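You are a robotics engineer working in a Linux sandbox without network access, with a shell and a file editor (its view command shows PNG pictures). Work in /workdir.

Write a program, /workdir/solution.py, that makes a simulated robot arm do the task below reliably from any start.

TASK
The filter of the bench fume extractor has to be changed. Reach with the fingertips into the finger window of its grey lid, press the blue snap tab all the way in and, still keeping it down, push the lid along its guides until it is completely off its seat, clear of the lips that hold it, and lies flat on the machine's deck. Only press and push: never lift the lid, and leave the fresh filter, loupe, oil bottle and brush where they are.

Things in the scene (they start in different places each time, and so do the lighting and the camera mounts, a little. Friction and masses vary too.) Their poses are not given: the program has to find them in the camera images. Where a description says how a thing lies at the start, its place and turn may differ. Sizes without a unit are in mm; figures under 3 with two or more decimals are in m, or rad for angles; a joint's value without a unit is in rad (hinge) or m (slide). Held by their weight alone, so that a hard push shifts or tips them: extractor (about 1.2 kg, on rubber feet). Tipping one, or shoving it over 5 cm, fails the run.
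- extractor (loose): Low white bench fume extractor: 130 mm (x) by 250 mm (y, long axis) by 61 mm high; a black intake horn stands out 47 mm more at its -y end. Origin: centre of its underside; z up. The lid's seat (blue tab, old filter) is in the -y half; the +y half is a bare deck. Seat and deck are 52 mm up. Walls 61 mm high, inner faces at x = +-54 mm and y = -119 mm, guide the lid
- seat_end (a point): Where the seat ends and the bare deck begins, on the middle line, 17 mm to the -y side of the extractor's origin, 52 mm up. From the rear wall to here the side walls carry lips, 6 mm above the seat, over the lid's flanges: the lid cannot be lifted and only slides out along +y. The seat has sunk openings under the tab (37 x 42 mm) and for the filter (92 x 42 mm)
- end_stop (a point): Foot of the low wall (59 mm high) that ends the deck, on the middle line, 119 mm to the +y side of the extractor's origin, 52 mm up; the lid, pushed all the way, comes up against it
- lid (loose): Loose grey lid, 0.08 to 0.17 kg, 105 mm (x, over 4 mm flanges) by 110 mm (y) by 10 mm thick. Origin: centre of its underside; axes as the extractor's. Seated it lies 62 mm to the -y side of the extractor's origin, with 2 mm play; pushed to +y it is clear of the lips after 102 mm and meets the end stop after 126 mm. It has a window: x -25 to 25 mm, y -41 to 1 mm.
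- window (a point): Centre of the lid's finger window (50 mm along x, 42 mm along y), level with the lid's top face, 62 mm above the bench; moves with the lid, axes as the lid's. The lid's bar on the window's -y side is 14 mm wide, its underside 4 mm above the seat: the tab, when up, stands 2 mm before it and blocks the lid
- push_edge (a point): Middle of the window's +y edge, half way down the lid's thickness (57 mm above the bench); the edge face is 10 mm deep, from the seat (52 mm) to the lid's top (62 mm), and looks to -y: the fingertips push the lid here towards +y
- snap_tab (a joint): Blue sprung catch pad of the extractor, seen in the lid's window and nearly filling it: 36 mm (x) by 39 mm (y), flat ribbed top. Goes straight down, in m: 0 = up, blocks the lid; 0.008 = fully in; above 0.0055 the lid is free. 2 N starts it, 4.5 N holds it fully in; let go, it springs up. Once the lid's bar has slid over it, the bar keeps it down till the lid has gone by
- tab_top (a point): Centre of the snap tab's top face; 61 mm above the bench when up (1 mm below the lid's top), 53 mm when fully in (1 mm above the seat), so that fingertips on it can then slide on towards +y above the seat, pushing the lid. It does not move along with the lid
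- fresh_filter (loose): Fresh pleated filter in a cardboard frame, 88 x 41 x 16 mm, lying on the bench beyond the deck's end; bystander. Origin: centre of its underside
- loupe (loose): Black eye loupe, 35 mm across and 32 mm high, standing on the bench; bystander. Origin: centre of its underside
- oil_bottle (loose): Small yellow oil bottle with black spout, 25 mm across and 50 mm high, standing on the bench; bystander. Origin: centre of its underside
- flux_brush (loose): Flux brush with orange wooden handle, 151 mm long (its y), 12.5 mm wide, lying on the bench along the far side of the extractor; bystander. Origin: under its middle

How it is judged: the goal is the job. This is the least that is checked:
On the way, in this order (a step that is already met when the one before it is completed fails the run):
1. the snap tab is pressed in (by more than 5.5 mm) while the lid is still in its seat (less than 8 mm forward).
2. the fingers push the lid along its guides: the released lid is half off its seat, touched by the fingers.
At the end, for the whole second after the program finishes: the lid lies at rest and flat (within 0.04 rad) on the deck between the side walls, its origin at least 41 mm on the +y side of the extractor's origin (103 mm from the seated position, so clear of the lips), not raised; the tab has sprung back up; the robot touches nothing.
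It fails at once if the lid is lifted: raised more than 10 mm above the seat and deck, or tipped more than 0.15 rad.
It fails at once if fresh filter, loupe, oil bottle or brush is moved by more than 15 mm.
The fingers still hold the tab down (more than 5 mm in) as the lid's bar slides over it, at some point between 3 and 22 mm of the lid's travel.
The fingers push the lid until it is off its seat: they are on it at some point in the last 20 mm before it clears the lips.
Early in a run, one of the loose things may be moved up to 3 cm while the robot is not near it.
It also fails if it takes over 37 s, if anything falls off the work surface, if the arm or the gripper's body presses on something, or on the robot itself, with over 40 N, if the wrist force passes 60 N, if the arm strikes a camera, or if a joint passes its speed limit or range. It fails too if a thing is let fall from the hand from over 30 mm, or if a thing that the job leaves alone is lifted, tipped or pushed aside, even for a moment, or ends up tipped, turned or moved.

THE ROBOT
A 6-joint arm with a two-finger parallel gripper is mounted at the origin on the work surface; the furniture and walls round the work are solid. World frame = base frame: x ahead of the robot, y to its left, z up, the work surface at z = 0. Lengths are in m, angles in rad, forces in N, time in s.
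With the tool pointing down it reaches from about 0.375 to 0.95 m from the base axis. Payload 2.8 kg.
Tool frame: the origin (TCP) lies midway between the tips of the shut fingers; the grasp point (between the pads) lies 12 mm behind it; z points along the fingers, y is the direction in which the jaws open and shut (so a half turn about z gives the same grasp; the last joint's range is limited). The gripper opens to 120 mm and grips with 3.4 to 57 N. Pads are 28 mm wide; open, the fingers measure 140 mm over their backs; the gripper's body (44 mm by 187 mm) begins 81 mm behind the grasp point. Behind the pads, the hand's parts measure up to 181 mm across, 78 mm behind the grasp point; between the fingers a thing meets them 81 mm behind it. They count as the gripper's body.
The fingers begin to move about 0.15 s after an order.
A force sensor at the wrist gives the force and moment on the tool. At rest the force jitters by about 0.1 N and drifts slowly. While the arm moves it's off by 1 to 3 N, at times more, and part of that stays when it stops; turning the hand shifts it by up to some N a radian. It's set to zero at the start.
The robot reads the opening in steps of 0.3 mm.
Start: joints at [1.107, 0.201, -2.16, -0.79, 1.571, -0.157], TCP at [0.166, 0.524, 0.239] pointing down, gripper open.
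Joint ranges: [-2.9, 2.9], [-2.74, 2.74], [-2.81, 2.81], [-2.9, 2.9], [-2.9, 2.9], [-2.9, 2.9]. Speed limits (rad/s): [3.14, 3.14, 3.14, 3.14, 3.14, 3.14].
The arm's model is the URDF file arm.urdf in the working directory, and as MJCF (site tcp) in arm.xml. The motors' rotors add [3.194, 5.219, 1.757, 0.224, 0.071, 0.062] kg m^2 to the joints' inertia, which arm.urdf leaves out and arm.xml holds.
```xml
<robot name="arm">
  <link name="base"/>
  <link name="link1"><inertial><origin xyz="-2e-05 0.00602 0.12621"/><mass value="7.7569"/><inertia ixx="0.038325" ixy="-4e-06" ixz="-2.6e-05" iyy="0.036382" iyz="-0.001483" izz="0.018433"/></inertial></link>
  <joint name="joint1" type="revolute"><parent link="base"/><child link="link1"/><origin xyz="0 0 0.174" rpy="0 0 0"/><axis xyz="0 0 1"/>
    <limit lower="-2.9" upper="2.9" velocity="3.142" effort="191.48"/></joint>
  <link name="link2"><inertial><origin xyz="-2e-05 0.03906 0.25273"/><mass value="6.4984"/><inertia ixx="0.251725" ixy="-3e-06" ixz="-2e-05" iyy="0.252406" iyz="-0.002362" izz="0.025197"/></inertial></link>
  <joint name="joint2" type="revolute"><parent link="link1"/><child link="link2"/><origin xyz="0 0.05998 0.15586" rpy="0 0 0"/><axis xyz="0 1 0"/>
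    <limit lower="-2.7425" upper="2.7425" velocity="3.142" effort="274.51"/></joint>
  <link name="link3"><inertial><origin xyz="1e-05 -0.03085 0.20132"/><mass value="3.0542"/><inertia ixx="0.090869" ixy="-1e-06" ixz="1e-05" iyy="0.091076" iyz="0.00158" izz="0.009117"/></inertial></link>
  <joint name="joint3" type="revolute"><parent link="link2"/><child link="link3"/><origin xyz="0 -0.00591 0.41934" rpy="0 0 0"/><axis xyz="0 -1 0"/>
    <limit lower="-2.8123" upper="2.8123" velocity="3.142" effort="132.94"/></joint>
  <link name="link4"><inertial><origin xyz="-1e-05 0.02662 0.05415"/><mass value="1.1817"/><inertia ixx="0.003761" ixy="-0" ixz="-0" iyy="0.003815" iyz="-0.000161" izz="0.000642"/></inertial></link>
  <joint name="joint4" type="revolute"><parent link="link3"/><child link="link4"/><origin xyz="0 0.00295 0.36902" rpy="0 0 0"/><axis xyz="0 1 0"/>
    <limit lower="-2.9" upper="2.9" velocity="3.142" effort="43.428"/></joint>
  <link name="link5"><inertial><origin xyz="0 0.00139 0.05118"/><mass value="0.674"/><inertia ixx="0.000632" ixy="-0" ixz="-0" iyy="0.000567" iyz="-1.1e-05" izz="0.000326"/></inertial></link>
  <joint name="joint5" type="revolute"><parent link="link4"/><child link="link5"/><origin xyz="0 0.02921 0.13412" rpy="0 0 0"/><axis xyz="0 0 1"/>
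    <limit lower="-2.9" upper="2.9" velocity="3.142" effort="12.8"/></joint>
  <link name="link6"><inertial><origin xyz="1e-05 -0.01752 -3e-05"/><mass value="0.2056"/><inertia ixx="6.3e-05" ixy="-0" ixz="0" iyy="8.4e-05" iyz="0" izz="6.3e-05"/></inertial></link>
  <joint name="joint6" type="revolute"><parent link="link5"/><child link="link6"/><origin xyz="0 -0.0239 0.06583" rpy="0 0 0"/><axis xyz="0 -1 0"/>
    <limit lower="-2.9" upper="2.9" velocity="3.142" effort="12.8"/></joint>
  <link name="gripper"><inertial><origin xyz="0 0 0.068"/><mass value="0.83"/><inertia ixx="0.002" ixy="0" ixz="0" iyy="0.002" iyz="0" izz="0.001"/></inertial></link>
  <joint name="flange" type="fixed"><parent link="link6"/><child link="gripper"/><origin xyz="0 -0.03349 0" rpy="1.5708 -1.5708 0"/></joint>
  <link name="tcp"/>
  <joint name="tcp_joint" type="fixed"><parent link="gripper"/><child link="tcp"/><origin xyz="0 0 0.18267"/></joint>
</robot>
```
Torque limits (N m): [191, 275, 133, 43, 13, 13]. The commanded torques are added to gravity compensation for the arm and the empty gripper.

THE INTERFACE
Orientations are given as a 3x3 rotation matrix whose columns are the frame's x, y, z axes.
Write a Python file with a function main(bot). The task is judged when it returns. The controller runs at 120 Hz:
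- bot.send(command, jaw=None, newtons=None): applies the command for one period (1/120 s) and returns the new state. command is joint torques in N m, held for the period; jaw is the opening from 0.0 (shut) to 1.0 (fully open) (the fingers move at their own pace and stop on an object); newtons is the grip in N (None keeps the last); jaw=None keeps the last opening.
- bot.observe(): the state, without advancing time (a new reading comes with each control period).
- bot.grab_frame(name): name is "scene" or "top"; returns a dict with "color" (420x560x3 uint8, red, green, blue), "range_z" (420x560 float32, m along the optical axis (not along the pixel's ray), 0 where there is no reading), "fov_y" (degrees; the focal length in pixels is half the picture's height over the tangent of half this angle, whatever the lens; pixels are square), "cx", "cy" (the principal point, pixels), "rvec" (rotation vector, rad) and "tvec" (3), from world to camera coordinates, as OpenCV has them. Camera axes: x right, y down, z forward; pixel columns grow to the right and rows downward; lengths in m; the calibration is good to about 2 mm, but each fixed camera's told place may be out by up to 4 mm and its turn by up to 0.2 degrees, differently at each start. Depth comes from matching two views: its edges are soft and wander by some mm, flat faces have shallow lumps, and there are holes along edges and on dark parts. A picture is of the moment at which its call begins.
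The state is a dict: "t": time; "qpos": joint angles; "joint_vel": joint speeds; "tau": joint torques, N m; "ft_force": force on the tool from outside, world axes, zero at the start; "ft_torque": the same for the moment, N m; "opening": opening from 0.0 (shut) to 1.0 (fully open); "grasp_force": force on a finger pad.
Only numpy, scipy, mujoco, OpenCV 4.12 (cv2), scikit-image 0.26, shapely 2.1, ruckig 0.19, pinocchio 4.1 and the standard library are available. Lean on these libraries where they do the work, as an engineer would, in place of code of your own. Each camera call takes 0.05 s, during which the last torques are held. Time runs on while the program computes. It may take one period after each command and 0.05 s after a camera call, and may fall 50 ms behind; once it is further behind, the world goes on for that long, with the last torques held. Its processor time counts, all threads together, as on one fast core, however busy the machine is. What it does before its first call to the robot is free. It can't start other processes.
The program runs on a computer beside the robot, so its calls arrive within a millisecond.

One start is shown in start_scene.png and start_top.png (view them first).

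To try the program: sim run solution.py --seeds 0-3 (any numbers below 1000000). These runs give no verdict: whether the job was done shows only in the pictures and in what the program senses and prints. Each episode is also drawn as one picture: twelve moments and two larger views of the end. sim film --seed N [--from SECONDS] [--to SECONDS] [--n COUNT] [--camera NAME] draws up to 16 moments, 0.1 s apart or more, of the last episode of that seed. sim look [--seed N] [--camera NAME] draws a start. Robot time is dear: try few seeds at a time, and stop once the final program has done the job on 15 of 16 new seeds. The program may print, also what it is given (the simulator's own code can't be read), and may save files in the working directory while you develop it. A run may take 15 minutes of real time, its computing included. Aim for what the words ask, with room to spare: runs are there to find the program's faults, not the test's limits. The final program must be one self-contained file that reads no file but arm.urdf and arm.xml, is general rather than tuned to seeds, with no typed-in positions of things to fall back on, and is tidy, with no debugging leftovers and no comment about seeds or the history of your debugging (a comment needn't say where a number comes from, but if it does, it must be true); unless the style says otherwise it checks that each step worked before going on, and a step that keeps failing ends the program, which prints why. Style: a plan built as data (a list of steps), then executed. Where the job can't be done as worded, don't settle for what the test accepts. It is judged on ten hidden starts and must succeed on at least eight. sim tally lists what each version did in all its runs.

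View /workdir/start_scene.png

View /workdir/start_top.png

```bash
cd /workdir; ls -la; cat arm.xml; sim --help; nproc
```

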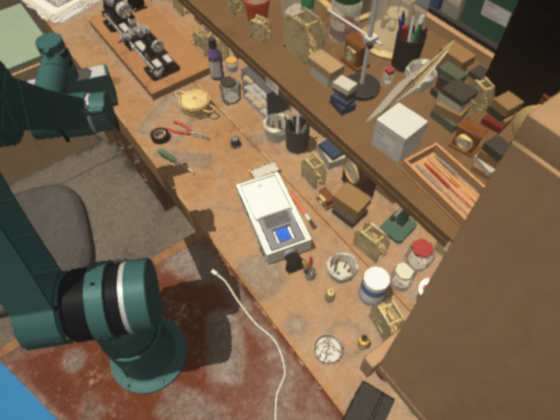

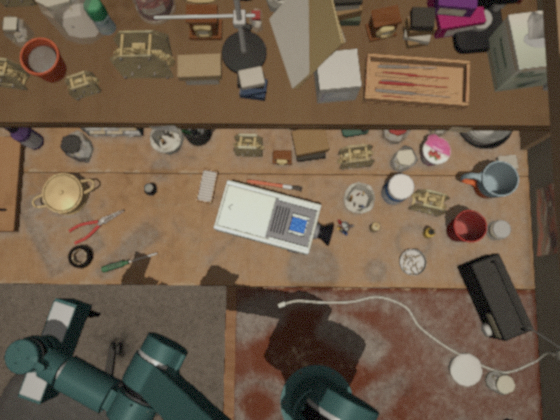

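```text
total 740
drwxr-xr-x  3 agent agent   4096 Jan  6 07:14 .
drwxr-xr-x 23 root  root    4096 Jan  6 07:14 ..
-rw-r--r--  1 agent agent   3051 Jan  1  1970 arm.urdf
-rw-r--r--  1 agent agent   2091 Jan  1  1970 arm.xml
drwxr-xr-x  2 agent agent   4096 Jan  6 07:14 pics
-rw-r--r--  1 agent agent 348025 Jan  1  1970 start_scene.png
-rw-r--r--  1 agent agent 385853 Jan  1  1970 start_top.png
<mujoco model="arm">
  <compiler angle="radian" eulerseq="XYZ"/>
  <worldbody>
    <body name="link1" pos="0 0 0.174" euler="0 0 0">
      <joint name="joint1" axis="0 0 1" range="-2.9 2.9" armature="3.19"/>
      <inertial pos="-2e-05 0.00602 0.12621" mass="7.7569" fullinertia="0.038325 0.036382 0.018433 -4e-06 -2.6e-05 -0.001483"/>
      <body name="link2" pos="0 0.05998 0.15586" euler="0 0 0">
        <joint name="joint2" axis="0 1 0" range="-2.7425 2.7425" armature="5.22"/>
        <inertial pos="-2e-05 0.03906 0.25273" mass="6.4984" fullinertia="0.251725 0.252406 0.025197 -3e-06 -2e-05 -0.002362"/>
        <body name="link3" pos="0 -0.00591 0.41934" euler="0 0 0">
          <joint name="joint3" axis="0 -1 0" range="-2.8123 2.8123" armature="1.76"/>
          <inertial pos="1e-05 -0.03085 0.20132" mass="3.0542" fullinertia="0.090869 0.091076 0.009117 -1e-06 1e-05 0.00158"/>
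          <body name="link4" pos="0 0.00295 0.36902" euler="0 0 0">
            <joint name="joint4" axis="0 1 0" range="-2.9 2.9" armature="0.224"/>
            <inertial pos="-1e-05 0.02662 0.05415" mass="1.1817" fullinertia="0.003761 0.003815 0.000642 -0 -0 -0.000161"/>
            <body name="link5" pos="0 0.02921 0.13412" euler="0 0 0">
              <joint name="joint5" axis="0 0 1" range="-2.9 2.9" armature="0.0714"/>
              <inertial pos="0 0.00139 0.05118" mass="0.674" fullinertia="0.000632 0.000567 0.000326 -0 -0 -1.1e-05"/>
              <body name="link6" pos="0 -0.0239 0.06583" euler="0 0 0">
                <joint name="joint6" axis="0 -1 0" range="-2.9 2.9" armature="0.0624"/>
                <inertial pos="1e-05 -0.01752 -3e-05" mass="0.2056" fullinertia="6.3e-05 8.4e-05 6.3e-05 -0 0 0"/>
                <body name="gripper" pos="0 -0.03349 0" euler="1.5708 -1.5708 0">
                  <inertial pos="0 0 0.068" mass="0.83" diaginertia="0.002 0.002 0.001"/>
                  <site name="tcp" pos="0 0 0.18267"/>
                </body>
              </body>
            </body>
          </body>
        </body>
      </body>
    </body>
  </worldbody>
</mujoco>usage: sim [-h] {run,look,film,tally} ...

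positional arguments:
  {run,look,film,tally}

options:
  -h, --help            show this help message and exit
4
```

```bash
cd /workdir; sim run --help; sim look --help; sim film --help; mkdir -p dev; cat > dev/grab.py <<'E'
import numpy as np, pickle, time, os
def main(bot):
    fr={n:[bot.grab_frame(n) for _ in range(2)] for n in ("top","scene")}
    s=bot.observe()
    print(s)
    for n in fr:
        print({k:v for k,v in fr[n][0].items() if k not in("color","range_z")})
    pickle.dump(fr,open("/workdir/dev/fr_%d.pkl"%(time.time()*1000),"wb"))
E
sim run dev/grab.py --seeds 0-5; ls dev pics
```

```text
usage: sim run [-h] [--seeds SEEDS] [--film] program

positional arguments:
  program

options:
  -h, --help     show this help message and exit
  --seeds SEEDS
  --film
usage: sim look [-h] [--seed SEED] [--camera CAMERA]

options:
  -h, --help       show this help message and exit
  --seed SEED
  --camera CAMERA
usage: sim film [-h] [--seed SEED] [--from START] [--to STOP] [--n N]
                [--camera CAMERA]

options:
  -h, --help       show this help message and exit
  --seed SEED
  --from START
  --to STOP
  --n N
  --camera CAMERA
seed 0: ran (1.5 s)
  peaks (forces smoothed over 0.04 s; joint_speed as a share of its limit): {'wrist_N': 0.55, 'joint_speed': 0.01}
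  printed:
    {'t': 0.2, 'qpos': array([ 1.10661968,  0.20558228, -2.1667649 , -0.786078  ,  1.5707843 ,
           -0.15740661]), 'joint_vel': array([-0.00182808,  0.0011646 ,  0.00218838, -0.00232322,  0.0027998 ,
           -0.00073205]), 'tau': array([-1.77689568e-02, -2.36421110e+01,  1.53624898e+01, -3.87129201e+00,
           -5.02508017e-03,  2.19539978e-03]), 'ft_force': array([-0.27353256, -0.03759486, -0.39797014]), 'ft_torque': array([-0.01752987,  0.00437127,  0.00338223]), 'grasp_force': 0.0, 'opening': 1.0005163224516989}
    {'fov_y': 42.17682285603121, 'cx': 271.5671820373716, 'cy': 211.63823926280847, 'rvec': array([ 2.15013858, -2.14110123,  0.16065235]), 'tvec': array([0.11702497, 0.49306174, 1.36126546])}
    {'fov_y': 48.91677189054475, 'cx': 276.70658897513334, 'cy': 206.14172591985277, 'rvec': array([ 2.43632237, -0.82316759,  0.2230409 ]), 'tvec': array([-0.31152732,  0.33110034,  1.13186835])}
seed 1: ran (1.5 s)
  peaks (forces smoothed over 0.04 s; joint_speed as a share of its limit): {'wrist_N': 0.55, 'joint_speed': 0.01}
  printed:
    {'t': 0.2, 'qpos': array([ 1.1065978 ,  0.20562451, -2.16676755, -0.78607435,  1.57079857,
           -0.15740441]), 'joint_vel': array([-0.00114256, -0.00156984, -0.00071524,  0.00062639, -0.00067909,
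           -0.00298561]), 'tau': array([-8.75430870e-04, -2.36312659e+01,  1.53694501e+01, -3.88521936e+00,
           -2.17211291e-02,  2.96688777e-02]), 'ft_force': array([-0.0865506 , -0.11907963, -0.3568812 ]), 'ft_torque': array([-0.01304888, -0.00343394,  0.00333038]), 'grasp_force': 0.0, 'opening': 1.0005163224516989}
    {'fov_y': 42.17682285603121, 'cx': 271.5671820373716, 'cy': 211.63823926280847, 'rvec': array([ 2.13991516, -2.18081205,  0.1407992 ]), 'tvec': array([0.10805283, 0.45990378, 1.37007454])}
    {'fov_y': 48.91677189054475, 'cx': 276.70658897513334, 'cy': 206.14172591985277, 'rvec': array([ 2.43376432, -0.80920332,  0.24583472]), 'tvec': array([-0.33052198,  0.36029775,  1.11544285])}
seed 2: ran (1.5 s)
  peaks (forces smoothed over 0.04 s; joint_speed as a share of its limit): {'wrist_N': 0.55, 'joint_speed': 0.01}
  printed:
    {'t': 0.2, 'qpos': array([ 1.10661419,  0.20561531, -2.16675488, -0.78603941,  1.57080686,
           -0.1574097 ]), 'joint_vel': array([-0.00014172, -0.00032567,  0.00209299, -0.00154431,  0.00093927,
           -0.00132435]), 'tau': array([-1.50472022e-02, -2.36399562e+01,  1.53532979e+01, -3.90727743e+00,
            6.12792179e-03,  2.30631246e-02]), 'ft_force': array([-0.19166891, -0.2101852 , -0.48646974]), 'ft_torque': array([-0.01355128,  0.00843777, -0.00088106]), 'grasp_force': 0.0, 'opening': 1.0005163224516989}
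    {'fov_y': 42.17682285603121, 'cx': 271.5671820373716, 'cy': 211.63823926280847, 'rvec': array([ 2.11362718, -2.17655174,  0.14869553]), 'tvec': array([0.12045723, 0.4729888 , 1.38855084])}
    {'fov_y': 48.91677189054475, 'cx': 276.70658897513334, 'cy': 206.14172591985277, 'rvec': array([ 2.44840724, -0.79735015,  0.24378503]), 'tvec': array([-0.32800329,  0.32565916,  1.13990159])}
seed 3: ran (1.5 s)
  peaks (forces smoothed over 0.04 s; joint_speed as a share of its limit): {'wrist_N': 0.55, 'joint_speed': 0.01}
  printed:
    {'t': 0.2, 'qpos': array([ 1.10659531,  0.20561217, -2.16676692, -0.78608281,  1.57079282,
           -0.15738465]), 'joint_vel': array([-0.00057139, -0.00242111, -0.00275241,  0.00019429, -0.0015254 ,
           -0.00171137]), 'tau': array([-1.10561960e-02, -2.36701686e+01,  1.53597756e+01, -3.88561637e+00,
           -2.19726422e-02,  1.21900703e-02]), 'ft_force': array([-0.11355215, -0.27380862, -0.16261754]), 'ft_torque': array([-0.02630268,  0.00136279, -0.00431498]), 'grasp_force': 0.0, 'opening': 1.0005163224516989}
    {'fov_y': 42.17682285603121, 'cx': 271.5671820373716, 'cy': 211.63823926280847, 'rvec': array([ 2.13785527, -2.16546443,  0.136245  ]), 'tvec': array([0.11381906, 0.47298902, 1.38737462])}
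    {'fov_y': 48.91677189054475, 'cx': 276.70658897513334, 'cy': 206.14172591985277, 'rvec': array([ 2.45788528, -0.74183546,  0.24805184]), 'tvec': array([-0.32983165,  0.33590409,  1.13624015])}
seed 4: ran (1.5 s)
  peaks (forces smoothed over 0.04 s; joint_speed as a share of its limit): {'wrist_N': 0.55, 'joint_speed': 0.01}
  printed:
    {'t': 0.2, 'qpos': array([ 1.10659777,  0.20559931, -2.16674349, -0.7860482 ,  1.57079317,
           -0.15738709]), 'joint_vel': array([ 0.00371851, -0.00403179,  0.00319937,  0.00029061, -0.00063077,
           -0.0020522 ]), 'tau': array([-3.62375029e-03, -2.36888921e+01,  1.53842356e+01, -3.89208493e+00,
            9.32488941e-03,  7.94267190e-04]), 'ft_force': array([ 0.01427406, -0.27824884, -0.32026046]), 'ft_torque': array([-0.01311661, -0.00341991,  0.01446351]), 'grasp_force': 0.0, 'opening': 1.0005163224516989}
    {'fov_y': 42.17682285603121, 'cx': 271.5671820373716, 'cy': 211.63823926280847, 'rvec': array([ 2.11313646, -2.17982418,  0.16757273]), 'tvec': array([0.11162755, 0.49485225, 1.35517689])}
    {'fov_y': 48.91677189054475, 'cx': 276.70658897513334, 'cy': 206.14172591985277, 'rvec': array([ 2.4599676 , -0.81352489,  0.24124917]), 'tvec': array([-0.32991623,  0.340725  ,  1.14026866])}
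seed 5: ran (1.5 s)
  peaks (forces smoothed over 0.04 s; joint_speed as a share of its limit): {'wrist_N': 0.55, 'joint_speed': 0.01}
  printed:
    {'t': 0.2, 'qpos': array([ 1.10663395,  0.20560338, -2.16677554, -0.78606067,  1.57077385,
           -0.15738185]), 'joint_vel': array([ 1.03760221e-03,  2.42962862e-04, -1.39418545e-03,  7.47983683e-05,
           -1.93050937e-04,  8.24814853e-04]), 'tau': array([-1.26021490e-02, -2.36390762e+01,  1.53554365e+01, -3.84526084e+00,
            7.96090666e-03, -4.22182556e-02]), 'ft_force': array([ 0.01538145, -0.31958646, -0.10528591]), 'ft_torque': array([-0.01452154, -0.00194377,  0.00134936]), 'grasp_force': 0.0, 'opening': 1.0005163224516989}
    {'fov_y': 42.17682285603121, 'cx': 271.5671820373716, 'cy': 211.63823926280847, 'rvec': array([ 2.12249274, -2.16168551,  0.16828522]), 'tvec': array([0.11232678, 0.48160469, 1.38522794])}
    {'fov_y': 48.91677189054475, 'cx': 276.70658897513334, 'cy': 206.14172591985277, 'rvec': array([ 2.41443073, -0.83980771,  0.25149709]), 'tvec': array([-0.31947191,  0.37784795,  1.10623774])}
6 run
dev:
fr_1799219689187.pkl
fr_1799219689313.pkl
fr_1799219689345.pkl
fr_1799219690458.pkl
fr_1799219693680.pkl
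fr_1799219693749.pkl
grab.py

pics:
```

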